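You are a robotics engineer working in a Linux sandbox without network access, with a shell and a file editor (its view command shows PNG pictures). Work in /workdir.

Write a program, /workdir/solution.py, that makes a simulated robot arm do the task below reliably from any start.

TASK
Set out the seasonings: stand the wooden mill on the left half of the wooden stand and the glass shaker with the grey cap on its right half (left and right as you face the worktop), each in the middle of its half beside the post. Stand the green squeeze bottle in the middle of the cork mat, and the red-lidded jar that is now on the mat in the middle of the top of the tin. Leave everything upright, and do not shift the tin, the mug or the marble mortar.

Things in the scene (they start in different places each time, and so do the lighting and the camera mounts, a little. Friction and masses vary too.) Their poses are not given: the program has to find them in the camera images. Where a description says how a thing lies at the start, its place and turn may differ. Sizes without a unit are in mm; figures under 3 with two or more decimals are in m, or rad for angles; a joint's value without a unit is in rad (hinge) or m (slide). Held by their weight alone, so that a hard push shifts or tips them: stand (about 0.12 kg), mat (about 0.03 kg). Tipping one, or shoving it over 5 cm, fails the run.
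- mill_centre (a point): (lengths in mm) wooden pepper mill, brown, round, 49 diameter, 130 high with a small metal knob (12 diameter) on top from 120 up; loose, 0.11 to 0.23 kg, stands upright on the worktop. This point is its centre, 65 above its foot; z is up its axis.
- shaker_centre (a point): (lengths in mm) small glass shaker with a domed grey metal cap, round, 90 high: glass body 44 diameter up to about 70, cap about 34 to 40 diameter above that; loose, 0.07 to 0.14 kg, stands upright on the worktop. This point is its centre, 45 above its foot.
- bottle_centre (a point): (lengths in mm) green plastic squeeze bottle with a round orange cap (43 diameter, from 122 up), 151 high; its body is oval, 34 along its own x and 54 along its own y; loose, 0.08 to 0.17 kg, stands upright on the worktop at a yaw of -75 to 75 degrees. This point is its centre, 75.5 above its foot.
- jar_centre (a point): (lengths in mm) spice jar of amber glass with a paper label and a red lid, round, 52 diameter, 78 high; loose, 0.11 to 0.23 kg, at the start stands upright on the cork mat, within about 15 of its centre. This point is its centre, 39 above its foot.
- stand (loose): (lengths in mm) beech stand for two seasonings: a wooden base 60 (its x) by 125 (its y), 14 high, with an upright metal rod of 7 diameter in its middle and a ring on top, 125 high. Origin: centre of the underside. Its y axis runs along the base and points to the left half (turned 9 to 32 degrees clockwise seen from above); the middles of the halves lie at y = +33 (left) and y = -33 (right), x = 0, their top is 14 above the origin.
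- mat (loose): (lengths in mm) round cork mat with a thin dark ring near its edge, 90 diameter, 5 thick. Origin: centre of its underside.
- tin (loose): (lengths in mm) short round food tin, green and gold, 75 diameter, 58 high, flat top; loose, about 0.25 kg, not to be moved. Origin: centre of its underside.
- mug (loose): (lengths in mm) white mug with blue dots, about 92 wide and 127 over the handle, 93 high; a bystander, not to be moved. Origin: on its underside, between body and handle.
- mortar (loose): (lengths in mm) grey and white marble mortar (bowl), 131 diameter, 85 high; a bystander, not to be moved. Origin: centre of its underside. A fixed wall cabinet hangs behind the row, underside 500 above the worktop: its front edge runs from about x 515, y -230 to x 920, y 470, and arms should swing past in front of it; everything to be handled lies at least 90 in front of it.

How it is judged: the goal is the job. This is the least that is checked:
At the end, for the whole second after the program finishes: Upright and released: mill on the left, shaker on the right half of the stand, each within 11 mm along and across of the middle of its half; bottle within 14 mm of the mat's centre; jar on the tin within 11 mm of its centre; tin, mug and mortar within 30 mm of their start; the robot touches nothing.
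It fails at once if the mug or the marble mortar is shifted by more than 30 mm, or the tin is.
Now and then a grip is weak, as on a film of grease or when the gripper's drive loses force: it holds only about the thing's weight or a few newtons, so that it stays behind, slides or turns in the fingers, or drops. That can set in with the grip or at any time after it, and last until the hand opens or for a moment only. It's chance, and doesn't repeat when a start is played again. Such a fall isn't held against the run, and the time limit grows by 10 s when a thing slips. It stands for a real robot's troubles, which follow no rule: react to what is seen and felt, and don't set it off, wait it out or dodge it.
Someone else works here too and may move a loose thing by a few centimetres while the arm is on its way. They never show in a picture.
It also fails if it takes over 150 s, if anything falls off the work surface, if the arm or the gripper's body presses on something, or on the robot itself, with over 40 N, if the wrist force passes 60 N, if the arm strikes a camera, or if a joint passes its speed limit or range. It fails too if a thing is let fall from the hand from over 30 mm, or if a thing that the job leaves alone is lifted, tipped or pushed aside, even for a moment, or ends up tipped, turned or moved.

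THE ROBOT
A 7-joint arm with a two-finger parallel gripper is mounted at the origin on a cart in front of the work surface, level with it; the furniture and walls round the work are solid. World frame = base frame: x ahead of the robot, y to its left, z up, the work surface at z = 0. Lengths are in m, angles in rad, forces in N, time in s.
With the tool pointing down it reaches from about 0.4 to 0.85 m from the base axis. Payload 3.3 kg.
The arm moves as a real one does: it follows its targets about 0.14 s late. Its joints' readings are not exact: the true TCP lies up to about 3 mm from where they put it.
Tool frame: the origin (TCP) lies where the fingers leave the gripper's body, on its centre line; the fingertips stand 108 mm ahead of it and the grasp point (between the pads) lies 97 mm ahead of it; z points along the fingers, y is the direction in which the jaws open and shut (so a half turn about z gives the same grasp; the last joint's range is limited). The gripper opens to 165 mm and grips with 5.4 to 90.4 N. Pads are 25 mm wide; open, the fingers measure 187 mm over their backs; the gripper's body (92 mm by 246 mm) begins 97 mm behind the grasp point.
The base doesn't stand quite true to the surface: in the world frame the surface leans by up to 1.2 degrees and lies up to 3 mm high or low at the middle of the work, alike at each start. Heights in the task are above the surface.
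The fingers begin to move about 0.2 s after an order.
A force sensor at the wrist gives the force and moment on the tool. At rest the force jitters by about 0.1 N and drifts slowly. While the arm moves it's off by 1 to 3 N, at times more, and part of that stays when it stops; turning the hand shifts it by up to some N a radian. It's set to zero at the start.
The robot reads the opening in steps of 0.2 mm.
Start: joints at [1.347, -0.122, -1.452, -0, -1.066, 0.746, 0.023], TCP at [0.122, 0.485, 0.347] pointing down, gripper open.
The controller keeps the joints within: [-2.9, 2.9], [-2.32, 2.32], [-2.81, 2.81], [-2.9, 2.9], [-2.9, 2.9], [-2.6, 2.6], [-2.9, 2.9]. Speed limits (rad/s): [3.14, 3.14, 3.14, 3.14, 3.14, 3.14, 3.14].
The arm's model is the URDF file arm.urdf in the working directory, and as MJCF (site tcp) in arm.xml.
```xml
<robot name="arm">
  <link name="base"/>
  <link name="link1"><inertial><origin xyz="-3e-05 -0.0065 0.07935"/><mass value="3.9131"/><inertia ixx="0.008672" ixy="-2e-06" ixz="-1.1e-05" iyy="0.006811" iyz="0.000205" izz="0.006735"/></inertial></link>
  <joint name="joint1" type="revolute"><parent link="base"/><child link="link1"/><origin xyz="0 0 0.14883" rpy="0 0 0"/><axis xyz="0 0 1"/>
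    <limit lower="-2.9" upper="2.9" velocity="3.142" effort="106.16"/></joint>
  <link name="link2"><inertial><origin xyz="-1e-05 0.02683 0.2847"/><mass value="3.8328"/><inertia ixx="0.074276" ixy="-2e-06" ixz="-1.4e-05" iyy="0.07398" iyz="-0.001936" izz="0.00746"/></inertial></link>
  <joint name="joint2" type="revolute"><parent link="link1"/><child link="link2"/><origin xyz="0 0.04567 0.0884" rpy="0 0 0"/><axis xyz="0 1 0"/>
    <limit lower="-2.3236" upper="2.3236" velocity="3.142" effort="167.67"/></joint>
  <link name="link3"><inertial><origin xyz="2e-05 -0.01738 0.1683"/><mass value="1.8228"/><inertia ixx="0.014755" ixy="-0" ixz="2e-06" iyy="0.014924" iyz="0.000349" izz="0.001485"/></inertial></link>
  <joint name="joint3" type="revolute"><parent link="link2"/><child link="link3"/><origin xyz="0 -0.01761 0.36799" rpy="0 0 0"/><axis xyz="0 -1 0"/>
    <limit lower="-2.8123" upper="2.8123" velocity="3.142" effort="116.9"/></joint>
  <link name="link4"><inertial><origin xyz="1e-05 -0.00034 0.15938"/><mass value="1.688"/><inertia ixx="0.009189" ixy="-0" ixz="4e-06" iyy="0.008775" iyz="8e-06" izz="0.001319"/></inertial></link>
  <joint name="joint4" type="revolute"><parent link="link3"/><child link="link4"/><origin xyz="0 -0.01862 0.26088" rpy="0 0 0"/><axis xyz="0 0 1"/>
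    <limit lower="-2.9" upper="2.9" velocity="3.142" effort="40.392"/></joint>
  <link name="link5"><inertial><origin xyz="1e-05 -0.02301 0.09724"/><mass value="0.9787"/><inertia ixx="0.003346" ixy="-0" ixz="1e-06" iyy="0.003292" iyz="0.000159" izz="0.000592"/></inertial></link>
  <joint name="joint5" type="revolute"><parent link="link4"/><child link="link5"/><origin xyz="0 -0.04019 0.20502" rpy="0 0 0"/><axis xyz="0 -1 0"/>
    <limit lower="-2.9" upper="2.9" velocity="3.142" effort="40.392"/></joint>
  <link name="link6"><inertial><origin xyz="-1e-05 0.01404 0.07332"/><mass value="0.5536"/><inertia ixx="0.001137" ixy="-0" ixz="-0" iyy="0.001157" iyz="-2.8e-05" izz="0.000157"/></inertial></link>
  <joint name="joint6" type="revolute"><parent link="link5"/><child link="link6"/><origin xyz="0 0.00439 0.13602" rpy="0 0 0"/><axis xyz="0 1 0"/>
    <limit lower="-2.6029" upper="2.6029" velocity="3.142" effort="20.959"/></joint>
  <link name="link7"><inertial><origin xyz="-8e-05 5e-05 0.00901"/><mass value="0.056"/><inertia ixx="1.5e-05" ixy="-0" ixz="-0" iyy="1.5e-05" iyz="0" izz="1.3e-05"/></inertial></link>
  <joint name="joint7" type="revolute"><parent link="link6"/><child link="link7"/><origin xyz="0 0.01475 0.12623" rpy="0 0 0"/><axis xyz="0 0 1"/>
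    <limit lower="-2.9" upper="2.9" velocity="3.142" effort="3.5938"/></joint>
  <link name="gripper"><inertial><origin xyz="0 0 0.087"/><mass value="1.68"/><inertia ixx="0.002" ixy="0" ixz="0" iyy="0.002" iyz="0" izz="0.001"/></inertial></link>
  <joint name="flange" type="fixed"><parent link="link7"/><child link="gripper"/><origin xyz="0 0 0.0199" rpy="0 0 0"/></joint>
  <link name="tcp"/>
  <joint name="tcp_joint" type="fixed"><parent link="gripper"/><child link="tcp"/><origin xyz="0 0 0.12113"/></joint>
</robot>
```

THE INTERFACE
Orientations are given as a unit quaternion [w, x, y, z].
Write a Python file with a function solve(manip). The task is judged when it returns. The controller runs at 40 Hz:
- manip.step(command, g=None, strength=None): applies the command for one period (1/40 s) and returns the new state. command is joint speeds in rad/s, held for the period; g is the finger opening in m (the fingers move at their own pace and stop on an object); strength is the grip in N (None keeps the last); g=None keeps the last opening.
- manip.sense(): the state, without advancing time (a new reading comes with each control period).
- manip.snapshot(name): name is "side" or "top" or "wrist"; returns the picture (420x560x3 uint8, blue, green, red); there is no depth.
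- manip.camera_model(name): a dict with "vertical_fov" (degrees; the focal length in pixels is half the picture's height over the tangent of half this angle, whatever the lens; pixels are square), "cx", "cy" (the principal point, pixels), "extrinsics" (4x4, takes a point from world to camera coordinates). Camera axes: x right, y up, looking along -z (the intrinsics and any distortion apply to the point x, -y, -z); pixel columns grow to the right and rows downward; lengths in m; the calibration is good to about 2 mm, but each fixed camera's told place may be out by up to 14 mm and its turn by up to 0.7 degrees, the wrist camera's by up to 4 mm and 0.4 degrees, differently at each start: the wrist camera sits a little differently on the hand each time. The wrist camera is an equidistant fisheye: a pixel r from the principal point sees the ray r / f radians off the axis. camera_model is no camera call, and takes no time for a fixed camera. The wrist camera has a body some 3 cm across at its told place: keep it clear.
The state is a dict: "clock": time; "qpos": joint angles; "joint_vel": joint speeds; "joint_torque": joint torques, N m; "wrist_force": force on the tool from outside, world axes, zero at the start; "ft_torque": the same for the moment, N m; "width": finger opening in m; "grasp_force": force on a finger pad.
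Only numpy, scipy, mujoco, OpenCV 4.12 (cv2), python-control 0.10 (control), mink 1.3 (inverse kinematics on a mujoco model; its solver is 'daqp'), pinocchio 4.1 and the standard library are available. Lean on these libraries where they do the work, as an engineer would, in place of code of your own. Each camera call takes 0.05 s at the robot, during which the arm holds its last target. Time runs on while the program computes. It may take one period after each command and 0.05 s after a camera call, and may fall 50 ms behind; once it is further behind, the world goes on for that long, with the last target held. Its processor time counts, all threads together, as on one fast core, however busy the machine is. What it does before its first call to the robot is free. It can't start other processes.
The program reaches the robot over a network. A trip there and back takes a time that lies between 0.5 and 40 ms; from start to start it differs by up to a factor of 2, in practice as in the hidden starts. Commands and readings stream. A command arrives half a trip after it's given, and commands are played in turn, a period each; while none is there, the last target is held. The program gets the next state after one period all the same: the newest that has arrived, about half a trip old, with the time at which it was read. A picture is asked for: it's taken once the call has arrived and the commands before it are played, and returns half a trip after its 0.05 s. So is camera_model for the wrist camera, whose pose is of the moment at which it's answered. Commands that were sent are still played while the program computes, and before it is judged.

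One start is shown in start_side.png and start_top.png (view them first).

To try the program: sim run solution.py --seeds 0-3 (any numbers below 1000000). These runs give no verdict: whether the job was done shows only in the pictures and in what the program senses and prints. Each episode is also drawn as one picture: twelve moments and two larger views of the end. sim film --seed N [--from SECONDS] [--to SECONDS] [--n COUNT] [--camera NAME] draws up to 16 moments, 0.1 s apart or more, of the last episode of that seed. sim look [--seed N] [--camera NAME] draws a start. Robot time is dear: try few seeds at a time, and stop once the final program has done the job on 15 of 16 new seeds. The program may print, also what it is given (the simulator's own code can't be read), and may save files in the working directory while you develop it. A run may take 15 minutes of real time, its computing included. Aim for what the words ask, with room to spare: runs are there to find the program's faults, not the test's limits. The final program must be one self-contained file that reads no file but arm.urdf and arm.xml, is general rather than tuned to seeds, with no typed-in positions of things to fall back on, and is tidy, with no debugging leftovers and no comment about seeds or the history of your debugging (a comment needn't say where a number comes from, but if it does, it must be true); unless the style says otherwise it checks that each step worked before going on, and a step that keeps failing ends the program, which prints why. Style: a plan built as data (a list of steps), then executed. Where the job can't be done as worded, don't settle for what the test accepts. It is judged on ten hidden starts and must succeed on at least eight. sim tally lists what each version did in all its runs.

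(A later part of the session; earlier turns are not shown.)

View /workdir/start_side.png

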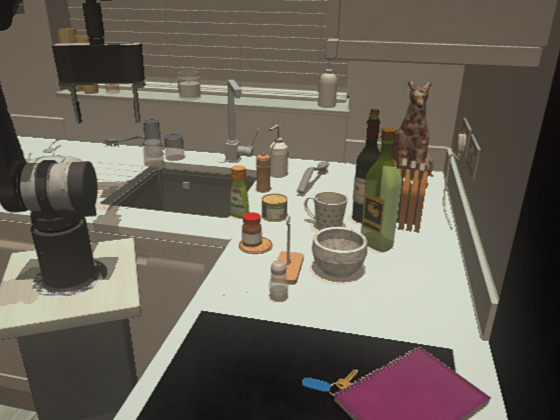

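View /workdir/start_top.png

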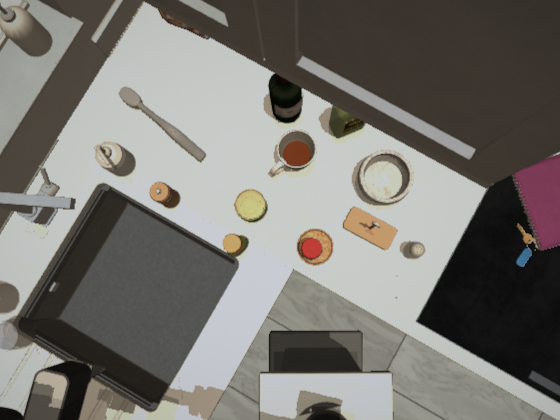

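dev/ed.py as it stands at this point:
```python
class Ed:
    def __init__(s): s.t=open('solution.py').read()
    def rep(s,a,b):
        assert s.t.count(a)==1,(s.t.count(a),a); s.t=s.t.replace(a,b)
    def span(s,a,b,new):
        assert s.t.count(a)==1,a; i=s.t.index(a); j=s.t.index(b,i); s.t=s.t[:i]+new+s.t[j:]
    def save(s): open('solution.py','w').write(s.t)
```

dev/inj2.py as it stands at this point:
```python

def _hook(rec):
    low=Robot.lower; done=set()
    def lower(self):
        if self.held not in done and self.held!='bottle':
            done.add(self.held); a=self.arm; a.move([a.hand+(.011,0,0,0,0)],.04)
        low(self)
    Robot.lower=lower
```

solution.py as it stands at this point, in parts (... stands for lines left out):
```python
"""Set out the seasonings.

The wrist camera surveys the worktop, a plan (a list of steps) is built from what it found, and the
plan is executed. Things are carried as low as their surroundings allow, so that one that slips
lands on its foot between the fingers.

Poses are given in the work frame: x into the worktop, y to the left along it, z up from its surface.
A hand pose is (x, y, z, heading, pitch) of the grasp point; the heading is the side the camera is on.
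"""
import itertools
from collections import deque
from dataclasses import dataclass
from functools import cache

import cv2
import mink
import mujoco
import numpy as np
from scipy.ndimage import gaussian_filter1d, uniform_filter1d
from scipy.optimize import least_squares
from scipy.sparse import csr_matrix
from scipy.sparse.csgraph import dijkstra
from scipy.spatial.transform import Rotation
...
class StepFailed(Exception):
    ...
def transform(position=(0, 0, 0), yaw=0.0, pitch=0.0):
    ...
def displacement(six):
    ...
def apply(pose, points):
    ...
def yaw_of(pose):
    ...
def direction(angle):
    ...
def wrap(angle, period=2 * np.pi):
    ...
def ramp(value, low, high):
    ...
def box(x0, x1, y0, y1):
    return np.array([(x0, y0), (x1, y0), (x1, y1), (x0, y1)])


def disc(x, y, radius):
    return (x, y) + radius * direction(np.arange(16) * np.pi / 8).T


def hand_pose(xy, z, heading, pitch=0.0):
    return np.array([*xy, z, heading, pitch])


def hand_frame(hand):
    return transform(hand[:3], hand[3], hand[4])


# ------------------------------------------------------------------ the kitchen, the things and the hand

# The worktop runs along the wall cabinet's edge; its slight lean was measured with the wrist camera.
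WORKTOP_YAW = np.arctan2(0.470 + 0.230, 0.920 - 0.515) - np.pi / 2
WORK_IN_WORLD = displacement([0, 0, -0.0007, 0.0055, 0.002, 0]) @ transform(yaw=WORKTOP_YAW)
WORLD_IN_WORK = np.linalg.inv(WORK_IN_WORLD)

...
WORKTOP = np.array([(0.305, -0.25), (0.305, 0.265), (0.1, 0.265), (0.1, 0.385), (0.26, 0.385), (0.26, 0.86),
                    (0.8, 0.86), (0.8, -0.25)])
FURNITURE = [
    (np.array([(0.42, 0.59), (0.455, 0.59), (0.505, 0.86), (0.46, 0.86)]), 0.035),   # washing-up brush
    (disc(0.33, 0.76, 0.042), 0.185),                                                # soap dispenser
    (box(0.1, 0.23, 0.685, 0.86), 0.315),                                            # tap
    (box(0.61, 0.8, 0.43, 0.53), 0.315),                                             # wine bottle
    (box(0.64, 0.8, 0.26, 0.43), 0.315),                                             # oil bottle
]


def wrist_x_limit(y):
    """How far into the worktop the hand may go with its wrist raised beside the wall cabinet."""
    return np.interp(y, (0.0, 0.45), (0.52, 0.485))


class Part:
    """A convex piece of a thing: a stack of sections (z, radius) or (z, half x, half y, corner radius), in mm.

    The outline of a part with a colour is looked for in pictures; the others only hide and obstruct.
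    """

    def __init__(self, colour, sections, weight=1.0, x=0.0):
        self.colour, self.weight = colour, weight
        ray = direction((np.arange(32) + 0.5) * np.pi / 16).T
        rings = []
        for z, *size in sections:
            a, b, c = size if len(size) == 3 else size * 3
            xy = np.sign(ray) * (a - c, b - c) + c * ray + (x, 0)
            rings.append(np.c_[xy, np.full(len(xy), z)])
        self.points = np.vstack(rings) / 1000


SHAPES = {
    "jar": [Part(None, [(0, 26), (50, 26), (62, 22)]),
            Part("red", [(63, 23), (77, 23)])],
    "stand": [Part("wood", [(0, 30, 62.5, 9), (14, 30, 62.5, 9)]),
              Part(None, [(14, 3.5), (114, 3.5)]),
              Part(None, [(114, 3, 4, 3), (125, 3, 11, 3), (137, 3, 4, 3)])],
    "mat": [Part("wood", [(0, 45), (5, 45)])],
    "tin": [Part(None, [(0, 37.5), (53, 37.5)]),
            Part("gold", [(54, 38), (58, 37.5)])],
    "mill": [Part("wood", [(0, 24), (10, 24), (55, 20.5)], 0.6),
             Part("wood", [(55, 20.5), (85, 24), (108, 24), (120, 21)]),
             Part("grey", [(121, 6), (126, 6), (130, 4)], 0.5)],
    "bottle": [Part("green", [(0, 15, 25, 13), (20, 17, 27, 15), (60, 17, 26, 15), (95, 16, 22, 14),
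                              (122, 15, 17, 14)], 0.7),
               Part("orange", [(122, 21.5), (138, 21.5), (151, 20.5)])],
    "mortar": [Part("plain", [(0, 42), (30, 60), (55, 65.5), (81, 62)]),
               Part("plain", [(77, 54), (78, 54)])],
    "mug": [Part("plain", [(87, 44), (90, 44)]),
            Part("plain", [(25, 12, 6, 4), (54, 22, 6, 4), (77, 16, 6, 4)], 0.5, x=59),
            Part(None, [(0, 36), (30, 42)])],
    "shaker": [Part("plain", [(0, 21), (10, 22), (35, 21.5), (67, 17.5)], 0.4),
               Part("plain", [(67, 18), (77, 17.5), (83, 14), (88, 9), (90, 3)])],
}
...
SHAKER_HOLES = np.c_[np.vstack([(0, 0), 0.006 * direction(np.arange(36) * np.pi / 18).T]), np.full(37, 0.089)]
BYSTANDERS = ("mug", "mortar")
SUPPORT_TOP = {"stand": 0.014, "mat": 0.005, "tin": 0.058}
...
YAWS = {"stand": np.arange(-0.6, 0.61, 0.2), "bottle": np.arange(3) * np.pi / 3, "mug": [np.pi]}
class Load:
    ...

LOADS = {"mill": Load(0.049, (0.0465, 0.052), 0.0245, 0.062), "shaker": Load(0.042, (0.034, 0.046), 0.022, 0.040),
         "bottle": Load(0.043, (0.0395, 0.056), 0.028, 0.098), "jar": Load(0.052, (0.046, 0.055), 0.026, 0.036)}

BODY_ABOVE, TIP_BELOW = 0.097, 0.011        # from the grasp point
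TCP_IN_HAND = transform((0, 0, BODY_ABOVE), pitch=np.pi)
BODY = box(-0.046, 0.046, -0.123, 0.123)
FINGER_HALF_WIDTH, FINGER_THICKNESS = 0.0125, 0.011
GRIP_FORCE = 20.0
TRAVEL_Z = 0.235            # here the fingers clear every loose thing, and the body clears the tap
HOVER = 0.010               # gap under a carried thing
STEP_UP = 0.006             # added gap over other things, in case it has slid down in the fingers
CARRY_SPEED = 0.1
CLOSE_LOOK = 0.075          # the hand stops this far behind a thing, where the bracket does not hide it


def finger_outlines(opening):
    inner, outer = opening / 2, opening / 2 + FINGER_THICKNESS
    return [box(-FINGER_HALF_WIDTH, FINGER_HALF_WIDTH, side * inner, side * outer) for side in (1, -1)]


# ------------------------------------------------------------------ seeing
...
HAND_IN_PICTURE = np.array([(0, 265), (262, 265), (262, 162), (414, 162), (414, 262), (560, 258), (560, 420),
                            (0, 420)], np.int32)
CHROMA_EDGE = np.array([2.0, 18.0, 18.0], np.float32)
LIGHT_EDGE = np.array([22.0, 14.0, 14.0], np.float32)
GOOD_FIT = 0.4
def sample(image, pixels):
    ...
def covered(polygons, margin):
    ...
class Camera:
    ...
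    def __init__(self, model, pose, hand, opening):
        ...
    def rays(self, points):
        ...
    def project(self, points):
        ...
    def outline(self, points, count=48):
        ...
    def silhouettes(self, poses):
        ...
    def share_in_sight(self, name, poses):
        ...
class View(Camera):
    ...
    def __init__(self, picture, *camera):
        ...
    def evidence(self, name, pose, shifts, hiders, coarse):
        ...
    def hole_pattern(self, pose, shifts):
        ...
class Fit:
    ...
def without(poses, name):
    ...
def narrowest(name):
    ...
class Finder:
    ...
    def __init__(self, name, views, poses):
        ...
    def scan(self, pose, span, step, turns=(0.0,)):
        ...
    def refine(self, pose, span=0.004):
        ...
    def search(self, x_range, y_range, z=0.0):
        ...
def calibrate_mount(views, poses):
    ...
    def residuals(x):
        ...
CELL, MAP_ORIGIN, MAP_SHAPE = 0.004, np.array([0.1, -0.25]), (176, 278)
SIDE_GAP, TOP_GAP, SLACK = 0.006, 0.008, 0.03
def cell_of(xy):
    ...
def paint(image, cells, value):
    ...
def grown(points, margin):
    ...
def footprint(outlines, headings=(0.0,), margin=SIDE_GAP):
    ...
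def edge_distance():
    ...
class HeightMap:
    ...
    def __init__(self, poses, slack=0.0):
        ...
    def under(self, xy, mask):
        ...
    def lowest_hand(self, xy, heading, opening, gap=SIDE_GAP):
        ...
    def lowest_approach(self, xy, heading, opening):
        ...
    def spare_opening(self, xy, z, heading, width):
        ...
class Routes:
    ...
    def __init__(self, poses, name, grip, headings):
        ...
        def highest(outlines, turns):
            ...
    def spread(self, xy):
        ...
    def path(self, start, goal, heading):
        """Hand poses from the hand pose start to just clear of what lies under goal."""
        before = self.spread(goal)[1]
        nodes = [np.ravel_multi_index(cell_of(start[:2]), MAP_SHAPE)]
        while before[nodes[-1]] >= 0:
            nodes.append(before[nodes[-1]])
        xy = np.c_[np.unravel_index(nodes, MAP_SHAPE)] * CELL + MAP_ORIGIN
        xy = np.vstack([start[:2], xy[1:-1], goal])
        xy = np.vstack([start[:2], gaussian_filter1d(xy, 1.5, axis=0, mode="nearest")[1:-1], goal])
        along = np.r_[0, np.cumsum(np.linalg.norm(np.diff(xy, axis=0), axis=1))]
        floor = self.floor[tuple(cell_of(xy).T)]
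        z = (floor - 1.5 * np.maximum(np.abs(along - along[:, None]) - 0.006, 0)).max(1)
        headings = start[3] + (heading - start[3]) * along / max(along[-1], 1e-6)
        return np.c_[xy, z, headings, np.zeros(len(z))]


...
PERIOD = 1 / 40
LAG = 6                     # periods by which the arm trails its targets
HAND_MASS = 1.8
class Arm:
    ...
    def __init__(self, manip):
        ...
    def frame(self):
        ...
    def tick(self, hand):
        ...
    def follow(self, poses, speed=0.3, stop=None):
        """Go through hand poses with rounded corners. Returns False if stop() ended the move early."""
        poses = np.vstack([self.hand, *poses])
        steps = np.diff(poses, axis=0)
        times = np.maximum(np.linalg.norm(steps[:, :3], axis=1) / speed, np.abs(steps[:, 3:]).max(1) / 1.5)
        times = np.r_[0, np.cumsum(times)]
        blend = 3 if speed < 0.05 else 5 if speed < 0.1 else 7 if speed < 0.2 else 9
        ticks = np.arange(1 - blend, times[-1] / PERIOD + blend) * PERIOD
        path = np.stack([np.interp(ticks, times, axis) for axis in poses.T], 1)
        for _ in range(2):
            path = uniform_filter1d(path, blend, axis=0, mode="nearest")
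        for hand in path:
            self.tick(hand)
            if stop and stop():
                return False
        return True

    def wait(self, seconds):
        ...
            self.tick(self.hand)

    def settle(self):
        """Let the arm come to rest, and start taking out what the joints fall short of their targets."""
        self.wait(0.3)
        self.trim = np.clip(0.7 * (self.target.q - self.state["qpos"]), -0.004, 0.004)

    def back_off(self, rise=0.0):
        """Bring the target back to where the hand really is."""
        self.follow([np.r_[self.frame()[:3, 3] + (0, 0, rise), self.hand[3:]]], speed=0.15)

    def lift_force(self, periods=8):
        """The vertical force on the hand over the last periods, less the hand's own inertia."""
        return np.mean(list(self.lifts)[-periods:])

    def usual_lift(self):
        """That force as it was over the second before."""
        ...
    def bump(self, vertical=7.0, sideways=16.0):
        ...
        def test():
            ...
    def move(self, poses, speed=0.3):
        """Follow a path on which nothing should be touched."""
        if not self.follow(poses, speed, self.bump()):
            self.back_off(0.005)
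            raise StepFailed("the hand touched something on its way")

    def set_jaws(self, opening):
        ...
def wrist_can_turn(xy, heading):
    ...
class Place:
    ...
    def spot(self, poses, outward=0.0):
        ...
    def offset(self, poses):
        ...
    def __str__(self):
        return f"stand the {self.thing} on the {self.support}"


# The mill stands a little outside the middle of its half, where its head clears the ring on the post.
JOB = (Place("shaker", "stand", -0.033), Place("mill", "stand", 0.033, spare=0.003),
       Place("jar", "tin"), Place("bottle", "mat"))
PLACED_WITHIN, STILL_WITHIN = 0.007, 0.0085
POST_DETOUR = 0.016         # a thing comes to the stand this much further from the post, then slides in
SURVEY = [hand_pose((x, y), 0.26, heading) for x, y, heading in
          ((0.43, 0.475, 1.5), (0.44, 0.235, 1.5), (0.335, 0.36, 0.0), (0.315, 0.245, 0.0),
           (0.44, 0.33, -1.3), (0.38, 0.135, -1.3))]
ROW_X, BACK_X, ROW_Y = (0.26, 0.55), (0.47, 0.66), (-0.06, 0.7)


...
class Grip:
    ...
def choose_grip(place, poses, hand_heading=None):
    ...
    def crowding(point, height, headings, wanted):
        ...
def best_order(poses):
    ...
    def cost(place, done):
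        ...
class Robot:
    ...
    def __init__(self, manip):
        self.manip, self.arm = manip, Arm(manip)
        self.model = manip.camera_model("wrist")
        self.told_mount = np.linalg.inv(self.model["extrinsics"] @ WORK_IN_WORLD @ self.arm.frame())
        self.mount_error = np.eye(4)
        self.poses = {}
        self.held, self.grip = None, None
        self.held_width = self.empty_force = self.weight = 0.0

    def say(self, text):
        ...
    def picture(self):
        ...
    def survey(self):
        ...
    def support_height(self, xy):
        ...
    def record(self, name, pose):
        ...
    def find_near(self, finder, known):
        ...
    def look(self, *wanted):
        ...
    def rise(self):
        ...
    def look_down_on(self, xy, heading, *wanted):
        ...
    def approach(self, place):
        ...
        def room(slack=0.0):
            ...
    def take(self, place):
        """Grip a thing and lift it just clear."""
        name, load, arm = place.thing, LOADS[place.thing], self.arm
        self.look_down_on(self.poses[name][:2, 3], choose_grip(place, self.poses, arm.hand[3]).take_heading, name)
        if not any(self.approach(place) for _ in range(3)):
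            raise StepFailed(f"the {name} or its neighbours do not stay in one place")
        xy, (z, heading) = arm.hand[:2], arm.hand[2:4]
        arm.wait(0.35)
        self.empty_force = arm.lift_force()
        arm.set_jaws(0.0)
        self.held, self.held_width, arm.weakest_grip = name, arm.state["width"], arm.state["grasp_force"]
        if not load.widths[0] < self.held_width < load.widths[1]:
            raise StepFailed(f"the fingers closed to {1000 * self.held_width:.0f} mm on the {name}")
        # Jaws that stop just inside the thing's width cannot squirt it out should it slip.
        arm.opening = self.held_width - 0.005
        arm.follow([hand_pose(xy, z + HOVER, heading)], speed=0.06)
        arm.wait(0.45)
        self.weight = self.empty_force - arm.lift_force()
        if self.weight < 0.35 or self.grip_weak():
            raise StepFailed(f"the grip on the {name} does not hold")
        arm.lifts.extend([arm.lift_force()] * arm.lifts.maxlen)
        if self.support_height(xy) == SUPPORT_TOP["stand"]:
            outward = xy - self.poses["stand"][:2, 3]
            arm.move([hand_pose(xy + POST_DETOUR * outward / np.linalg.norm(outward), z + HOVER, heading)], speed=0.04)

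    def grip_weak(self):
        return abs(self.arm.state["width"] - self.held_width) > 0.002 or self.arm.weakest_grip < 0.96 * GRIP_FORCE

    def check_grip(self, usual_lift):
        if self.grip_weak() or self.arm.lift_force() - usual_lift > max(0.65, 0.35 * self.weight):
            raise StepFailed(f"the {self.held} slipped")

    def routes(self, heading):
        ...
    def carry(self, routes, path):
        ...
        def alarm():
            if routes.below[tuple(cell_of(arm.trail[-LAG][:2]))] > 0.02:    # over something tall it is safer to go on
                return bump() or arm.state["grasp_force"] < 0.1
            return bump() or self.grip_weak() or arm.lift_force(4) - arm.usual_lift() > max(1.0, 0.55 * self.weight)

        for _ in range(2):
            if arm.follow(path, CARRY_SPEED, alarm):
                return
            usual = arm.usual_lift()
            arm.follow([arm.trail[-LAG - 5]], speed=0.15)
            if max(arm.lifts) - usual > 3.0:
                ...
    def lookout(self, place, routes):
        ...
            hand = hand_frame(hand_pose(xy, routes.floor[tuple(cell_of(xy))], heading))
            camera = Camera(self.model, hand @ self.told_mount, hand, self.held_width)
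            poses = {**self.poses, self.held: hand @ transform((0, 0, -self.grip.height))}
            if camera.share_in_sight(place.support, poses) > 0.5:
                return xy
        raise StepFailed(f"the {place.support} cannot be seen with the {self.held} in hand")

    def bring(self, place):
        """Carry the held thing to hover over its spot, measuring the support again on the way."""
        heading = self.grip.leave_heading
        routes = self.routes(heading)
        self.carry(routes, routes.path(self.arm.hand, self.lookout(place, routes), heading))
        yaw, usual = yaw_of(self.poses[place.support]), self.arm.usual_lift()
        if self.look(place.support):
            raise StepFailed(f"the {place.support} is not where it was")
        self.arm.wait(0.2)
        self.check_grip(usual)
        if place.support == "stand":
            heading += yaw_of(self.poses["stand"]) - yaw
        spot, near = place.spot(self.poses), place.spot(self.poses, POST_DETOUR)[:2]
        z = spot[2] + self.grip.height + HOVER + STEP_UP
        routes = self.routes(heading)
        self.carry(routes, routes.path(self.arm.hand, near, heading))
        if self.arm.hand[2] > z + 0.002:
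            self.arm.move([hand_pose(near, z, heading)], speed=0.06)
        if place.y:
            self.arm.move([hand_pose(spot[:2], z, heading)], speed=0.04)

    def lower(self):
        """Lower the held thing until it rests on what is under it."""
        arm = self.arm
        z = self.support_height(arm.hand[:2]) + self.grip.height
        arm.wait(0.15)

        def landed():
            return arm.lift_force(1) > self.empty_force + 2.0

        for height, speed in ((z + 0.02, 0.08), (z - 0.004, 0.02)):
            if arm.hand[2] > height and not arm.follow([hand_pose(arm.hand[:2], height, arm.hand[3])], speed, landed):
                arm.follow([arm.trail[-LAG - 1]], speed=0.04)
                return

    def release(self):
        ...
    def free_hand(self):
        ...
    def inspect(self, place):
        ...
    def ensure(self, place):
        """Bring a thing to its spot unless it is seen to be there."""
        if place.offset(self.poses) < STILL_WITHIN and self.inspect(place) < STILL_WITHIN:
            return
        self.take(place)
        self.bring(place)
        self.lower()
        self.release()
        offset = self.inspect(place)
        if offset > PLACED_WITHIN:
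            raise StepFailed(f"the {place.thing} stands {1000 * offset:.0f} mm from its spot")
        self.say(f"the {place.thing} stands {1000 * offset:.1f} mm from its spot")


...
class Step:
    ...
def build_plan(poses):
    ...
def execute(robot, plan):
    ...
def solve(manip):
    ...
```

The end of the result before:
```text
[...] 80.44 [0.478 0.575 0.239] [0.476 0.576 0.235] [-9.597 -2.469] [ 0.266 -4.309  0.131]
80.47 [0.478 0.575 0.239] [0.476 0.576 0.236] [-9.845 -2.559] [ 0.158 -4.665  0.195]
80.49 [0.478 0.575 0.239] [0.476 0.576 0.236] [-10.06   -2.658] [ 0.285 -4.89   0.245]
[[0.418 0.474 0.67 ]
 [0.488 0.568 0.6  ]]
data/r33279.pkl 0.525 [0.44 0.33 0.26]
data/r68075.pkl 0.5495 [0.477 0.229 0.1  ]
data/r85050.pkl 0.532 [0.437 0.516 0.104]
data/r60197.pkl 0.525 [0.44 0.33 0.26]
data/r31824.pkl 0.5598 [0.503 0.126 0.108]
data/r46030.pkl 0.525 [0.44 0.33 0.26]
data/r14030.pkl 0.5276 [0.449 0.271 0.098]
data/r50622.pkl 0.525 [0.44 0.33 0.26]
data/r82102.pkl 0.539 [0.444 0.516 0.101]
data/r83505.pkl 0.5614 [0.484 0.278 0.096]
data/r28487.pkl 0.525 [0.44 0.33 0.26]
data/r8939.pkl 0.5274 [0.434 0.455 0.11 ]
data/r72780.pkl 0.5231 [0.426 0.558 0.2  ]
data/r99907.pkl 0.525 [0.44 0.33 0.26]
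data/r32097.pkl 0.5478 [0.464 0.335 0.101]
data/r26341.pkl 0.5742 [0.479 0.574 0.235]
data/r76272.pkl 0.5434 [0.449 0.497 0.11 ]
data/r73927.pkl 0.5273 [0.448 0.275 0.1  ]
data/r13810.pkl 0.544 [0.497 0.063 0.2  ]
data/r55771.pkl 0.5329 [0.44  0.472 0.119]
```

```bash
cd /workdir; python - <<'E'
import sys;sys.path.insert(0,'dev')
from ed import Ed
e=Ed()
e.rep('A hand pose is (x, y, z, heading, pitch) of the grasp point;','A hand pose is (x, y, z, heading) of the grasp point;')
e.span('def hand_pose(','# ------------------------------------------------------------------ the kitchen','\n'[:0])
e.span('\n\ndef wrist_x_limit','\n\nclass Part','CABINET_X = 0.57\n')
e.rep('''def finger_outlines(''','''def wrist_x_limit(y):
    """How far into the worktop the upright hand may go before its wrist comes within 15 mm of the wall cabinet."""
    bearing = np.arctan2(y, 0.47)
    return CABINET_X - 0.015 - WRIST_AHEAD * np.cos(bearing) - WRIST_ASIDE * np.sin(bearing)


def hand_pose(xy, z, heading):
    return np.array([*xy, z, heading])


def hand_frame(hand):
    """The hand is upright, except that it leans back as far as is needed to keep the wrist off the cabinet."""
    x, y, z, heading = hand
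    lean = max(x - wrist_x_limit(y), 0) / WRIST_ABOVE * ramp(z, 0.04, 0.09)
    return transform((x, y, z), pitch=-lean) @ transform(yaw=heading)


def finger_outlines(''')
e.rep('FINGER_HALF_WIDTH, FINGER_THICKNESS =','WRIST_ABOVE, WRIST_AHEAD, WRIST_ASIDE = 0.364, 0.035, 0.095     # how the wrist\'s housing sticks out\nFINGER_HALF_WIDTH, FINGER_THICKNESS =')
e.rep('np.c_[xy, z, headings, np.zeros(len(z))]','np.c_[xy, z, headings]')
e.rep('np.abs(steps[:, 3:]).max(1) / 1.5','np.abs(steps[:, 3]) / 1.5')
e.span('    def back_off(self','    def lift_force','')
e.rep('''            self.back_off(0.005)
''','''            self.follow([self.trail[-2 * LAG]], speed=0.15)
''')
e.rep('''            arm.follow([arm.trail[-LAG - 5]], speed=0.15)
''','''            back = arm.trail[-LAG - 5]
            arm.follow([hand_pose(back[:2], max(back[2], arm.hand[2]), back[3])], speed=0.15)
''')
e.rep('''        return abs(self.arm.state["width"] - self.held_width) > 0.002 or self.arm.weakest_grip < 0.96 * GRIP_FORCE''','''        return (abs(self.arm.state["width"] - self.held_width) > 0.002
                or self.arm.weakest_grip < max(0.96 * self.held_force, 0.85 * GRIP_FORCE))''')
e.rep('''        self.held, self.held_width, arm.weakest_grip = name, arm.state["width"], arm.state["grasp_force"]
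''','''        self.held, self.held_width = name, arm.state["width"]
        self.held_force = arm.weakest_grip = arm.state["grasp_force"]
''')
e.rep('self.held_width = self.empty_force = self.weight = 0.0','self.held_width = self.held_force = self.empty_force = self.weight = 0.0')
e.span('    def bring(self, place):','    def lower(self)','''    def bring(self, place):
        """Carry the held thing to just above its support, measuring the support again on the way."""
        arm, heading = self.arm, self.grip.leave_heading
        routes = self.routes(heading)
        self.carry(routes, routes.path(arm.hand, self.lookout(place, routes), heading))
        yaw, usual = yaw_of(self.poses[place.support]), arm.usual_lift()
        if self.look(place.support):
            raise StepFailed(f"the {place.support} is not where it was")
        arm.wait(0.2)
        self.check_grip(usual)
        if place.support == "stand":
            heading += yaw_of(self.poses["stand"]) - yaw
        near = place.spot(self.poses, POST_DETOUR)
        routes = self.routes(heading)
        self.carry(routes, routes.path(arm.hand, near[:2], heading))
        z = near[2] + self.grip.height + HOVER + STEP_UP
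        if arm.hand[2] > z + 0.002:
            arm.move([hand_pose(near[:2], z, heading)], speed=0.06)

    def slide_to(self, xy):
        """Move the held thing a little way, at the height it is."""
        if np.linalg.norm(xy - self.arm.hand[:2]) > 0.0005:
            self.arm.move([hand_pose(xy, *self.arm.hand[2:])], speed=0.04)

''')
e.span('        if self.support_height(xy) == SUPPORT_TOP["stand"]:','\n    def grip_weak','')
e.rep('''        self.bring(place)
        self.lower()
''','''        if place.offset(self.poses) > NUDGE:
            self.leave_post()
            self.bring(place)
        self.slide_to(place.spot(self.poses)[:2])
        self.lower()
''')
e.rep('''    def lower(self):''','''    def leave_post(self):
        """Move a thing that was taken from the stand away from the post."""
        xy = self.arm.hand[:2]
        if self.support_height(xy) == SUPPORT_TOP["stand"]:
            outward = xy - self.poses["stand"][:2, 3]
            self.slide_to(xy + POST_DETOUR * outward / np.linalg.norm(outward))

    def lower(self):''')
e.rep('POST_DETOUR = 0.016 ','NUDGE = 0.025               # a thing this near its spot is just slid there\nPOST_DETOUR = 0.016 ')
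e.save()
E
sed -i 's/a.hand+(.011,0,0,0,0)/a.hand+(.011,0,0,0)/' dev/inj2.py; cat solution.py
```

```text
"""Set out the seasonings.

The wrist camera surveys the worktop, a plan (a list of steps) is built from what it found, and the
plan is executed. Things are carried as low as their surroundings allow, so that one that slips
lands on its foot between the fingers.

Poses are given in the work frame: x into the worktop, y to the left along it, z up from its surface.
A hand pose is (x, y, z, heading) of the grasp point; the heading is the side the camera is on.
"""
import itertools
from collections import deque
from dataclasses import dataclass
from functools import cache

import cv2
import mink
import mujoco
import numpy as np
from scipy.ndimage import gaussian_filter1d, uniform_filter1d
from scipy.optimize import least_squares
from scipy.sparse import csr_matrix
from scipy.sparse.csgraph import dijkstra
from scipy.spatial.transform import Rotation

cv2.setNumThreads(1)


class StepFailed(Exception):
    """A step did not work; it may be tried again."""


# ------------------------------------------------------------------ geometry

def transform(position=(0, 0, 0), yaw=0.0, pitch=0.0):
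    cy, sy, cp, sp = np.cos(yaw), np.sin(yaw), np.cos(pitch), np.sin(pitch)
    pose = np.eye(4)
    pose[:3, :3] = [[cy * cp, -sy, cy * sp], [sy * cp, cy, sy * sp], [-sp, 0, cp]]
    pose[:3, 3] = position
    return pose


def displacement(six):
    pose = transform(six[:3])
    pose[:3, :3] = Rotation.from_rotvec(six[3:]).as_matrix()
    return pose


def apply(pose, points):
    return np.asarray(points) @ pose[:3, :3].T + pose[:3, 3]


def yaw_of(pose):
    return np.arctan2(pose[1, 0], pose[0, 0])


def direction(angle):
    return np.array([np.cos(angle), np.sin(angle)])


def wrap(angle, period=2 * np.pi):
    return (angle + period / 2) % period - period / 2


def ramp(value, low, high):
    return np.clip((value - low) / (high - low), 0, 1)


def box(x0, x1, y0, y1):
    return np.array([(x0, y0), (x1, y0), (x1, y1), (x0, y1)])


def disc(x, y, radius):
    return (x, y) + radius * direction(np.arange(16) * np.pi / 8).T


# ------------------------------------------------------------------ the kitchen, the things and the hand

# The worktop runs along the wall cabinet's edge; its slight lean was measured with the wrist camera.
WORKTOP_YAW = np.arctan2(0.470 + 0.230, 0.920 - 0.515) - np.pi / 2
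WORK_IN_WORLD = displacement([0, 0, -0.0007, 0.0055, 0.002, 0]) @ transform(yaw=WORKTOP_YAW)
WORLD_IN_WORK = np.linalg.inv(WORK_IN_WORLD)

# Fixed furniture, measured in the camera pictures: the worktop's outline, and (outline, height) to keep clear of.
WORKTOP = np.array([(0.305, -0.25), (0.305, 0.265), (0.1, 0.265), (0.1, 0.385), (0.26, 0.385), (0.26, 0.86),
                    (0.8, 0.86), (0.8, -0.25)])
FURNITURE = [
    (np.array([(0.42, 0.59), (0.455, 0.59), (0.505, 0.86), (0.46, 0.86)]), 0.035),   # washing-up brush
    (disc(0.33, 0.76, 0.042), 0.185),                                                # soap dispenser
    (box(0.1, 0.23, 0.685, 0.86), 0.315),                                            # tap
    (box(0.61, 0.8, 0.43, 0.53), 0.315),                                             # wine bottle
    (box(0.64, 0.8, 0.26, 0.43), 0.315),                                             # oil bottle
]
CABINET_X = 0.57


class Part:
    """A convex piece of a thing: a stack of sections (z, radius) or (z, half x, half y, corner radius), in mm.

    The outline of a part with a colour is looked for in pictures; the others only hide and obstruct.
    """

    def __init__(self, colour, sections, weight=1.0, x=0.0):
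        self.colour, self.weight = colour, weight
        ray = direction((np.arange(32) + 0.5) * np.pi / 16).T
        rings = []
        for z, *size in sections:
            a, b, c = size if len(size) == 3 else size * 3
            xy = np.sign(ray) * (a - c, b - c) + c * ray + (x, 0)
            rings.append(np.c_[xy, np.full(len(xy), z)])
        self.points = np.vstack(rings) / 1000


SHAPES = {
    "jar": [Part(None, [(0, 26), (50, 26), (62, 22)]),
            Part("red", [(63, 23), (77, 23)])],
    "stand": [Part("wood", [(0, 30, 62.5, 9), (14, 30, 62.5, 9)]),
              Part(None, [(14, 3.5), (114, 3.5)]),
              Part(None, [(114, 3, 4, 3), (125, 3, 11, 3), (137, 3, 4, 3)])],
    "mat": [Part("wood", [(0, 45), (5, 45)])],
    "tin": [Part(None, [(0, 37.5), (53, 37.5)]),
            Part("gold", [(54, 38), (58, 37.5)])],
    "mill": [Part("wood", [(0, 24), (10, 24), (55, 20.5)], 0.6),
             Part("wood", [(55, 20.5), (85, 24), (108, 24), (120, 21)]),
             Part("grey", [(121, 6), (126, 6), (130, 4)], 0.5)],
    "bottle": [Part("green", [(0, 15, 25, 13), (20, 17, 27, 15), (60, 17, 26, 15), (95, 16, 22, 14),
                              (122, 15, 17, 14)], 0.7),
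               Part("orange", [(122, 21.5), (138, 21.5), (151, 20.5)])],
    "mortar": [Part("plain", [(0, 42), (30, 60), (55, 65.5), (81, 62)]),
               Part("plain", [(77, 54), (78, 54)])],
    "mug": [Part("plain", [(87, 44), (90, 44)]),
            Part("plain", [(25, 12, 6, 4), (54, 22, 6, 4), (77, 16, 6, 4)], 0.5, x=59),
            Part(None, [(0, 36), (30, 42)])],
    "shaker": [Part("plain", [(0, 21), (10, 22), (35, 21.5), (67, 17.5)], 0.4),
               Part("plain", [(67, 18), (77, 17.5), (83, 14), (88, 9), (90, 3)])],
}
# The middle hole in the shaker's cap, and 36 places on the circle of the six others.
SHAKER_HOLES = np.c_[np.vstack([(0, 0), 0.006 * direction(np.arange(36) * np.pi / 18).T]), np.full(37, 0.089)]
BYSTANDERS = ("mug", "mortar")
SUPPORT_TOP = {"stand": 0.014, "mat": 0.005, "tin": 0.058}
# Yaws to try when a thing that isn't round is first looked for.
YAWS = {"stand": np.arange(-0.6, 0.61, 0.2), "bottle": np.arange(3) * np.pi / 3, "mug": [np.pi]}


@dataclass(frozen=True)
class Load:
    """A thing to be carried."""
    width: float
    widths: tuple       # least and greatest opening of a proper grip
    radius: float
    grip: float         # height of the grasp point above its foot


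LOADS = {"mill": Load(0.049, (0.0465, 0.052), 0.0245, 0.062), "shaker": Load(0.042, (0.034, 0.046), 0.022, 0.040),
         "bottle": Load(0.043, (0.0395, 0.056), 0.028, 0.098), "jar": Load(0.052, (0.046, 0.055), 0.026, 0.036)}

BODY_ABOVE, TIP_BELOW = 0.097, 0.011        # from the grasp point
TCP_IN_HAND = transform((0, 0, BODY_ABOVE), pitch=np.pi)
BODY = box(-0.046, 0.046, -0.123, 0.123)
WRIST_ABOVE, WRIST_AHEAD, WRIST_ASIDE = 0.364, 0.035, 0.095     # how the wrist's housing sticks out
FINGER_HALF_WIDTH, FINGER_THICKNESS = 0.0125, 0.011
GRIP_FORCE = 20.0
TRAVEL_Z = 0.235            # here the fingers clear every loose thing, and the body clears the tap
HOVER = 0.010               # gap under a carried thing
STEP_UP = 0.006             # added gap over other things, in case it has slid down in the fingers
CARRY_SPEED = 0.1
CLOSE_LOOK = 0.075          # the hand stops this far behind a thing, where the bracket does not hide it


def wrist_x_limit(y):
    """How far into the worktop the upright hand may go before its wrist comes within 15 mm of the wall cabinet."""
    bearing = np.arctan2(y, 0.47)
    return CABINET_X - 0.015 - WRIST_AHEAD * np.cos(bearing) - WRIST_ASIDE * np.sin(bearing)


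def hand_pose(xy, z, heading):
    return np.array([*xy, z, heading])


def hand_frame(hand):
    """The hand is upright, except that it leans back as far as is needed to keep the wrist off the cabinet."""
    x, y, z, heading = hand
    lean = max(x - wrist_x_limit(y), 0) / WRIST_ABOVE * ramp(z, 0.04, 0.09)
    return transform((x, y, z), pitch=-lean) @ transform(yaw=heading)


def finger_outlines(opening):
    inner, outer = opening / 2, opening / 2 + FINGER_THICKNESS
    return [box(-FINGER_HALF_WIDTH, FINGER_HALF_WIDTH, side * inner, side * outer) for side in (1, -1)]


# ------------------------------------------------------------------ seeing

# What the gripper's body and its bracket hide in the wrist picture.
HAND_IN_PICTURE = np.array([(0, 265), (262, 265), (262, 162), (414, 162), (414, 262), (560, 258), (560, 420),
                            (0, 420)], np.int32)
CHROMA_EDGE = np.array([2.0, 18.0, 18.0], np.float32)
LIGHT_EDGE = np.array([22.0, 14.0, 14.0], np.float32)
GOOD_FIT = 0.4


def sample(image, pixels):
    return cv2.remap(image, np.ascontiguousarray(pixels, np.float32), None, cv2.INTER_LINEAR)


def covered(polygons, margin):
    mask = np.zeros((420, 560), np.uint8)
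    for polygon in polygons:
        corners = np.round(polygon).astype(np.int32)
        cv2.fillPoly(mask, [corners], 255)
        cv2.polylines(mask, [corners], True, 255, margin)
    return mask


class Camera:
    """The fisheye wrist camera at one pose."""

    def __init__(self, model, pose, hand, opening):
        self.pose = pose
        self.centre = np.array([model["cx"], model["cy"]])
        self.focal = 210 / np.tan(np.radians(model["vertical_fov"]) / 2)
        fingers = [np.array([(x, y, z) for x, y in outline for z in (-TIP_BELOW, BODY_ABOVE)])
                   for outline in finger_outlines(opening)]
        hidden = [self.project(self.outline(apply(hand, finger))) for finger in fingers]
        self.clear = np.zeros((420, 560), np.uint8)
        self.clear[3:-3, 3:-3] = 255
        self.clear &= ~(covered(hidden, 14) | covered([HAND_IN_PICTURE], 1))

    def rays(self, points):
        return (points - self.pose[:3, 3]) @ self.pose[:3, :3] * (1, -1, -1)

    def project(self, points):
        ray = self.rays(points)
        off_axis = np.hypot(ray[..., 0], ray[..., 1]) + 1e-9
        scale = self.focal * np.arctan2(off_axis, ray[..., 2]) / off_axis
        return self.centre + ray[..., :2] * scale[..., None]

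    def outline(self, points, count=48):
        """Evenly spaced points in space on the silhouette of a convex body."""
        ray = self.rays(points)
        flat = (ray[:, :2] / np.maximum(ray[:, 2:], 0.01)).astype(np.float32)
        hull = cv2.convexHull(flat, returnPoints=False)[:, 0]
        hull = np.r_[hull, hull[0]]
        along = np.r_[0, np.cumsum(np.linalg.norm(np.diff(flat[hull], axis=0), axis=1))]
        at = np.arange(count) * along[-1] / count
        return np.stack([np.interp(at, along, axis) for axis in points[hull].T], 1)

    def silhouettes(self, poses):
        """(distance, part, outline in space, outline in pixels) of each part of the given things."""
        result = []
        for name, pose in poses.items():
            for part in SHAPES[name]:
                points = apply(pose, part.points)
                outline = self.outline(points)
                result.append((np.linalg.norm(points.mean(0) - self.pose[:3, 3]), part, outline, self.project(outline)))
        return result

    def share_in_sight(self, name, poses):
        hiders = [pixels for *_, pixels in self.silhouettes(without(poses, name))]
        own = [pixels for _, part, _, pixels in self.silhouettes({name: poses[name]}) if part.colour]
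        return np.mean(sample(self.clear & ~covered(hiders, 5), np.array(own)) == 255)


class View(Camera):
    """A picture reduced to colour classes and edges. Log colour ratios make both blind to shadows."""

    def __init__(self, picture, *camera):
        super().__init__(*camera)
        image = cv2.GaussianBlur(picture.astype(np.float32), (0, 0), 0.7)
        few = image[:270:4, ::4].reshape(-1, 3)
        white = np.median(few[few.sum(1) >= np.percentile(few.sum(1), 85)], axis=0)
        blue, green, red = cv2.split(cv2.log(image / white + np.float32(0.06)))
        light, u, v = (blue + green + red) / 3, red - green, green - blue
        warm, is_red = ramp(v, 0.10, 0.19), ramp(u - v, 0.2, 0.4)
        plain = (1 - ramp(np.abs(u) + np.abs(v), 0.3, 0.48)) * ramp(light, -1.7, -1.3)
        self.colours = {
            "red": is_red,
            "wood": warm * ramp(u - 0.3 * v, 0.0, 0.06) * (1 - is_red),
            "orange": warm * ramp(u, 0.03, 0.1) * (1 - is_red),
            "gold": warm * (1 - ramp(u - 0.45 * v, 0.0, 0.08)) * ramp(u, -0.15, -0.06),
            "green": ramp(v - 3 * u, 0.05, 0.25),
            "grey": 1 - ramp(u + v, 0.25, 0.45),
            "plain": plain,
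        }
        dents = cv2.morphologyEx(light, cv2.MORPH_BLACKHAT, cv2.getStructuringElement(cv2.MORPH_ELLIPSE, (5, 5)))
        self.dots = cv2.GaussianBlur(dents / (dents + 0.04), (0, 0), 0.6)
        sharp = cv2.merge([light, u, v])
        soft = 1.8 * cv2.GaussianBlur(sharp, (0, 0), 2.0)
        self.slopes = [[cv2.Sobel(features, cv2.CV_32F, *order, scale=1 / 8) for order in ((1, 0), (0, 1))]
                       for features in (sharp, soft)]

    def evidence(self, name, pose, shifts, hiders, coarse):
        """How well a thing's outline fits at each shift: (summed fit, share of the outline in sight)."""
        own = self.silhouettes({name: pose})
        fit, seen = np.zeros(len(shifts)), np.zeros(len(shifts))
        total = sum(part.weight for part in SHAPES[name] if part.colour)
        for distance, part, outline, pixels in own:
            if part.colour is None:
                continue
            in_front = [p for d, other, _, p in own
                        if other is not part and (d < distance or other.colour == part.colour == "wood")]
            bare = sample(covered(in_front, 1), pixels[None])[0] == 0
            if not bare.any():
                continue
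            tangent = (np.roll(pixels, -1, 0) - np.roll(pixels, 1, 0))[bare].astype(np.float32)
            tangent /= np.linalg.norm(tangent, axis=1, keepdims=True) + 1e-9
            inward = pixels.mean(0) - pixels[bare]
            depth = np.linalg.norm(inward, axis=1, keepdims=True)
            plain = part.colour == "plain"
            # A colour edge against the bright worktop shows about a pixel inside the true outline.
            at = self.project(outline[bare] + shifts[:, None]) + (0 if plain else 0.9) * inward / depth
            visible = sample(self.clear & ~covered([p for d, _, _, p in hiders if d < distance], 5), at) == 255
            if not visible.any():
                continue
            dx, dy = (sample(slope, at) * (LIGHT_EDGE if plain else CHROMA_EDGE) for slope in self.slopes[coarse])
            across = np.linalg.norm(dx * tangent[:, 1:] - dy * tangent[:, :1], axis=2)
            along = np.linalg.norm(dx * tangent[:, :1] + dy * tangent[:, 1:], axis=2)
            edge = np.maximum(across - 1.2 * along, 0)
            colour = sample(self.colours[part.colour], at + inward * np.minimum(0.5, 2.5 / depth))
            share = part.weight / total / len(pixels)
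            fit += share * (visible * edge / (edge + 0.6) * (0.1 + 0.9 * colour)).sum(1)
            seen += share * visible.sum(1)
        if name == "shaker" and not coarse and (sample(self.clear, self.project(apply(pose, SHAKER_HOLES))[None]) == 255).all():
            fit += 0.6 * self.hole_pattern(pose, shifts)
            seen += 0.6
        return fit, seen

    def hole_pattern(self, pose, shifts):
        """How clearly the seven holes of the shaker's cap show at each shift, however the cap is turned."""
< truncated lines 329-808 >
...           self.record(name, finder.refine(pose).pose)

    def support_height(self, xy):
        """The height of the support that a thing standing at xy rests on."""
        for name, top in SUPPORT_TOP.items():
            outline = cv2.convexHull(apply(self.poses[name], SHAPES[name][0].points)[:, :2].astype(np.float32))
            if cv2.pointPolygonTest(outline, (float(xy[0]), float(xy[1])), False) > 0:
                return top
        return 0.0

    def record(self, name, pose):
        yaw = wrap(yaw_of(pose), np.pi) if name == "stand" else yaw_of(pose)
        self.poses[name] = transform((*pose[:2, 3], self.support_height(pose[:2, 3]) if name in LOADS else 0.0), yaw)

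    def find_near(self, finder, known):
        """The best fit around a thing's known place, on any level that it could be standing on there."""
        if finder.name not in LOADS:
            return finder.refine(known, 0.064)
        levels = {self.support_height(xy) for xy in [known[:2, 3], *disc(*known[:2, 3], 0.05)]}
        fits = [finder.refine(transform((*known[:2, 3], z), yaw_of(known)), 0.072) for z in levels]
        return max(fits, key=lambda f: f.score - 0.3 * (self.support_height(f.pose[:2, 3]) != f.pose[2, 3]))

    def look(self, *wanted):
        """Measure the wanted things anew, and follow any other that has moved. Returns those not found."""
        view, missing = self.picture(), []
        if self.held:
            self.poses[self.held] = self.arm.frame() @ transform((0, 0, -self.grip.height))
        for name in sorted(without(self.poses, self.held), key=lambda n: n not in wanted):
            finder, known = Finder(name, [view], self.poses), self.poses[name]
            fit = finder.refine(known) if name in wanted else finder.scan(known, 0.0045, 0.0015)
            if name not in wanted and (fit.seen < 0.4 or fit.score > 0.7 * GOOD_FIT):
                continue
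            if fit.score < 1.2 * GOOD_FIT:
                elsewhere = self.find_near(finder, known)
                if elsewhere.score > max(fit.score + 0.1, GOOD_FIT):
                    fit = elsewhere
            moved = np.linalg.norm(fit.pose[:2, 3] - known[:2, 3])
            if fit.score < 0.75 * GOOD_FIT:
                missing += [name] * (name in wanted)
            elif moved > 0.01:
                self.say(f"the {name} is {1000 * moved:.0f} mm from where it was expected")
                self.record(name, fit.pose)
            elif name in wanted:
                self.record(name, fit.pose)
        return missing

    def rise(self):
        if self.arm.hand[2] < TRAVEL_Z - 0.001:
            self.arm.move([hand_pose(self.arm.hand[:2], TRAVEL_Z, self.arm.hand[3])])

    def look_down_on(self, xy, heading, *wanted):
        """Look at a place from above and a little aside; try from another side before giving up."""
        for turn in (heading, 0.0 if abs(heading) > 0.6 else 1.2):
            room = HeightMap(self.poses)
            over = min((xy - 0.09 * direction(turn) + aside * direction(turn + np.pi / 2) for aside in (-0.045, 0.045)),
                       key=lambda p: (room.lowest_hand(p, turn, 0.13) > TRAVEL_Z, round(abs(p[0] - 0.36), 2)))
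            over[0] = min(over[0], wrist_x_limit(over[1]))
            self.rise()
            self.arm.move([hand_pose(over, TRAVEL_Z, turn)])
            missing = self.look(*wanted)
            if not missing:
                return
        raise StepFailed(f"the {missing[0]} is not standing where it was")

    # -- handling

    def approach(self, place):
        """Bring the open fingers round a thing, looking on the way down. Returns False if something has moved."""
        name, arm = place.thing, self.arm
        self.rise()
        self.grip = choose_grip(place, self.poses, arm.hand[3])
        heading, foot, width = self.grip.take_heading, self.poses[name][:3, 3], LOADS[name].width
        z = foot[2] + self.grip.height

        def room(slack=0.0):
            return HeightMap(without(self.poses, name), slack)

        spare = room().spare_opening(foot[:2], z, heading, width)
        if not spare:
            raise StepFailed(f"there is no room for the fingers round the {name}")
        arm.opening = width + spare
        behind = foot[:2] - CLOSE_LOOK * direction(heading)
        arm.move([hand_pose(behind, TRAVEL_Z, heading)])
        for slack in (SLACK, 0.0):
            low = np.clip(room(slack).lowest_approach(foot[:2], heading, arm.opening), z, TRAVEL_Z)
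            if slack or low < arm.hand[2] - 0.03:
                arm.move([hand_pose(behind, low, heading)], speed=0.2)
                if self.look(name):
                    raise StepFailed(f"the {name} is not in front of the fingers")
                if (np.linalg.norm(self.poses[name][:3, 3] - foot) > 0.006
                        or room().spare_opening(foot[:2], z, heading, width) < spare):
                    return False
        xy = self.poses[name][:2, 3]
        arm.move([hand_pose(xy, arm.hand[2], heading)], speed=0.15)
        if arm.hand[2] > z + 0.0005:
            arm.move([hand_pose(xy, z, heading)], speed=0.1)
        return True

    def take(self, place):
        """Grip a thing and lift it just clear."""
        name, load, arm = place.thing, LOADS[place.thing], self.arm
        self.look_down_on(self.poses[name][:2, 3], choose_grip(place, self.poses, arm.hand[3]).take_heading, name)
        if not any(self.approach(place) for _ in range(3)):
            raise StepFailed(f"the {name} or its neighbours do not stay in one place")
        xy, (z, heading) = arm.hand[:2], arm.hand[2:4]
        arm.wait(0.35)
        self.empty_force = arm.lift_force()
        arm.set_jaws(0.0)
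        self.held, self.held_width = name, arm.state["width"]
        self.held_force = arm.weakest_grip = arm.state["grasp_force"]
        if not load.widths[0] < self.held_width < load.widths[1]:
            raise StepFailed(f"the fingers closed to {1000 * self.held_width:.0f} mm on the {name}")
        # Jaws that stop just inside the thing's width cannot squirt it out should it slip.
        arm.opening = self.held_width - 0.005
        arm.follow([hand_pose(xy, z + HOVER, heading)], speed=0.06)
        arm.wait(0.45)
        self.weight = self.empty_force - arm.lift_force()
        if self.weight < 0.35 or self.grip_weak():
            raise StepFailed(f"the grip on the {name} does not hold")
        arm.lifts.extend([arm.lift_force()] * arm.lifts.maxlen)

    def grip_weak(self):
        return (abs(self.arm.state["width"] - self.held_width) > 0.002
                or self.arm.weakest_grip < max(0.96 * self.held_force, 0.85 * GRIP_FORCE))

    def check_grip(self, usual_lift):
        if self.grip_weak() or self.arm.lift_force() - usual_lift > max(0.65, 0.35 * self.weight):
            raise StepFailed(f"the {self.held} slipped")

    def routes(self, heading):
        return Routes(self.poses, self.held, self.grip.height, (self.arm.hand[3], heading))

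    def carry(self, routes, path):
        """Follow a path with the held thing. If it seems to touch down, undo the drag and weigh it."""
        arm, bump = self.arm, self.arm.bump()

        def alarm():
            if routes.below[tuple(cell_of(arm.trail[-LAG][:2]))] > 0.02:    # over something tall it is safer to go on
                return bump() or arm.state["grasp_force"] < 0.1
            return bump() or self.grip_weak() or arm.lift_force(4) - arm.usual_lift() > max(1.0, 0.55 * self.weight)

        for _ in range(2):
            if arm.follow(path, CARRY_SPEED, alarm):
                return
            usual = arm.usual_lift()
            back = arm.trail[-LAG - 5]
            arm.follow([hand_pose(back[:2], max(back[2], arm.hand[2]), back[3])], speed=0.15)
            if max(arm.lifts) - usual > 3.0:
                break
            arm.wait(0.4)
            self.check_grip(usual)
            self.say(f"stopped to weigh the {self.held}")
            path = path[np.linalg.norm(path[:, :3] - arm.hand[:3], axis=1).argmin():]
        raise StepFailed(f"the {self.held} slid down or touched something")

    def lookout(self, place, routes):
        """A point on the way, late but cheap to reach, from which the support is in sight."""
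        goal, heading = place.spot(self.poses, POST_DETOUR)[:2], self.grip.leave_heading
        cost = routes.spread(self.arm.hand[:2])[0] + 1.5 * routes.spread(goal)[0]
        cost += 10 * np.maximum(routes.floor - self.grip.height - 0.02, 0)
        centre = self.poses[place.support][:2, 3]
        points = [self.arm.hand[:2]] + [xy for radius in (0.08, 0.1, 0.12, 0.15) for xy in disc(*centre, radius)]
        points.sort(key=lambda xy: cost[tuple(cell_of(xy))])
        for xy in points:
            hand = hand_frame(hand_pose(xy, routes.floor[tuple(cell_of(xy))], heading))
            camera = Camera(self.model, hand @ self.told_mount, hand, self.held_width)
            poses = {**self.poses, self.held: hand @ transform((0, 0, -self.grip.height))}
            if camera.share_in_sight(place.support, poses) > 0.5:
                return xy
        raise StepFailed(f"the {place.support} cannot be seen with the {self.held} in hand")

    def bring(self, place):
        """Carry the held thing to just above its support, measuring the support again on the way."""
        arm, heading = self.arm, self.grip.leave_heading
        routes = self.routes(heading)
        self.carry(routes, routes.path(arm.hand, self.lookout(place, routes), heading))
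        yaw, usual = yaw_of(self.poses[place.support]), arm.usual_lift()
        if self.look(place.support):
            raise StepFailed(f"the {place.support} is not where it was")
        arm.wait(0.2)
        self.check_grip(usual)
        if place.support == "stand":
            heading += yaw_of(self.poses["stand"]) - yaw
        near = place.spot(self.poses, POST_DETOUR)
        routes = self.routes(heading)
        self.carry(routes, routes.path(arm.hand, near[:2], heading))
        z = near[2] + self.grip.height + HOVER + STEP_UP
        if arm.hand[2] > z + 0.002:
            arm.move([hand_pose(near[:2], z, heading)], speed=0.06)

    def slide_to(self, xy):
        """Move the held thing a little way, at the height it is."""
        if np.linalg.norm(xy - self.arm.hand[:2]) > 0.0005:
            self.arm.move([hand_pose(xy, *self.arm.hand[2:])], speed=0.04)

    def leave_post(self):
        """Move a thing that was taken from the stand away from the post."""
        xy = self.arm.hand[:2]
        if self.support_height(xy) == SUPPORT_TOP["stand"]:
            outward = xy - self.poses["stand"][:2, 3]
            self.slide_to(xy + POST_DETOUR * outward / np.linalg.norm(outward))

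    def lower(self):
        """Lower the held thing until it rests on what is under it."""
        arm = self.arm
        z = self.support_height(arm.hand[:2]) + self.grip.height
        arm.wait(0.15)

        def landed():
            return arm.lift_force(1) > self.empty_force + 2.0

        for height, speed in ((z + 0.02, 0.08), (z - 0.004, 0.02)):
            if arm.hand[2] > height and not arm.follow([hand_pose(arm.hand[:2], height, arm.hand[3])], speed, landed):
                arm.follow([arm.trail[-LAG - 1]], speed=0.04)
                return

    def release(self):
        arm, name = self.arm, self.held
        self.record(name, transform(arm.frame()[:3, 3], arm.hand[3] + np.pi / 2))
        self.held = None
        room = HeightMap(without(self.poses, name))
        spare = room.spare_opening(arm.hand[:2], arm.hand[2], arm.hand[3], LOADS[name].width)
        arm.set_jaws(max(LOADS[name].width, arm.state["width"]) + np.clip(spare, 0.01, 0.04))
        self.rise()

    def free_hand(self):
        """After a failure: stand whatever is still held on the nearest level place, and let go."""
        arm = self.arm
        if self.held and arm.state["grasp_force"] > 0.1:
            routes = self.routes(arm.hand[3])
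            lifted = arm.hand[2] > self.support_height(arm.hand[:2]) + self.grip.height + HOVER / 2
            if lifted and not routes.can_stand[tuple(cell_of(arm.hand[:2]))]:
                roomy = cv2.erode(routes.can_stand.astype(np.uint8), np.ones((5, 5), np.uint8))
                cost = np.where(roomy, routes.spread(arm.hand[:2])[0], np.inf)
                xy = np.array(np.unravel_index(cost.argmin(), MAP_SHAPE)) * CELL + MAP_ORIGIN
                arm.follow(routes.path(arm.hand, xy, arm.hand[3]), CARRY_SPEED, arm.bump())
            self.lower()
        if self.held:
            self.release()
        self.rise()

    # -- the plan's steps

    def inspect(self, place):
        """Look at a thing on its support; returns how far it is from its spot."""
        heading = self.arm.hand[3] if wrist_can_turn(place.spot(self.poses), self.arm.hand[3]) else 0.0
        self.look_down_on(self.poses[place.thing][:2, 3], heading, place.thing, place.support)
        return place.offset(self.poses)

    def ensure(self, place):
        """Bring a thing to its spot unless it is seen to be there."""
        if place.offset(self.poses) < STILL_WITHIN and self.inspect(place) < STILL_WITHIN:
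            return
        self.take(place)
        if place.offset(self.poses) > NUDGE:
            self.leave_post()
            self.bring(place)
        self.slide_to(place.spot(self.poses)[:2])
        self.lower()
        self.release()
        offset = self.inspect(place)
        if offset > PLACED_WITHIN:
            raise StepFailed(f"the {place.thing} stands {1000 * offset:.0f} mm from its spot")
        self.say(f"the {place.thing} stands {1000 * offset:.1f} mm from its spot")


@dataclass
class Step:
    """One entry of the plan: a skill of the robot's, which checks its own result, and its arguments."""
    title: str
    skill: callable
    arguments: tuple = ()
    tries: int = 4


def build_plan(poses):
    order = best_order(poses)
    return ([Step(str(place), Robot.ensure, (place,)) for place in order]
            + [Step(f"check the {place.thing}", Robot.ensure, (place,)) for place in reversed(order[:-1])])


def execute(robot, plan):
    """Run the steps in turn; returns False if one keeps failing."""
    for step in plan:
        robot.say(step.title)
        for _ in range(step.tries):
            try:
                robot.free_hand()
                step.skill(robot, *step.arguments)
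                break
            except StepFailed as failure:
                reason = failure
                robot.say(f"failed: {reason}")
        else:
            robot.say(f"giving up: could not {step.title}, because {reason}")
            return False
    return True


def solve(manip):
    robot = Robot(manip)
    if execute(robot, [Step("survey the worktop", Robot.survey, tries=2)]) and execute(robot, build_plan(robot.poses)):
        robot.say("done")
    execute(robot, [Step("leave the hand clear", Robot.free_hand, tries=2)])
```

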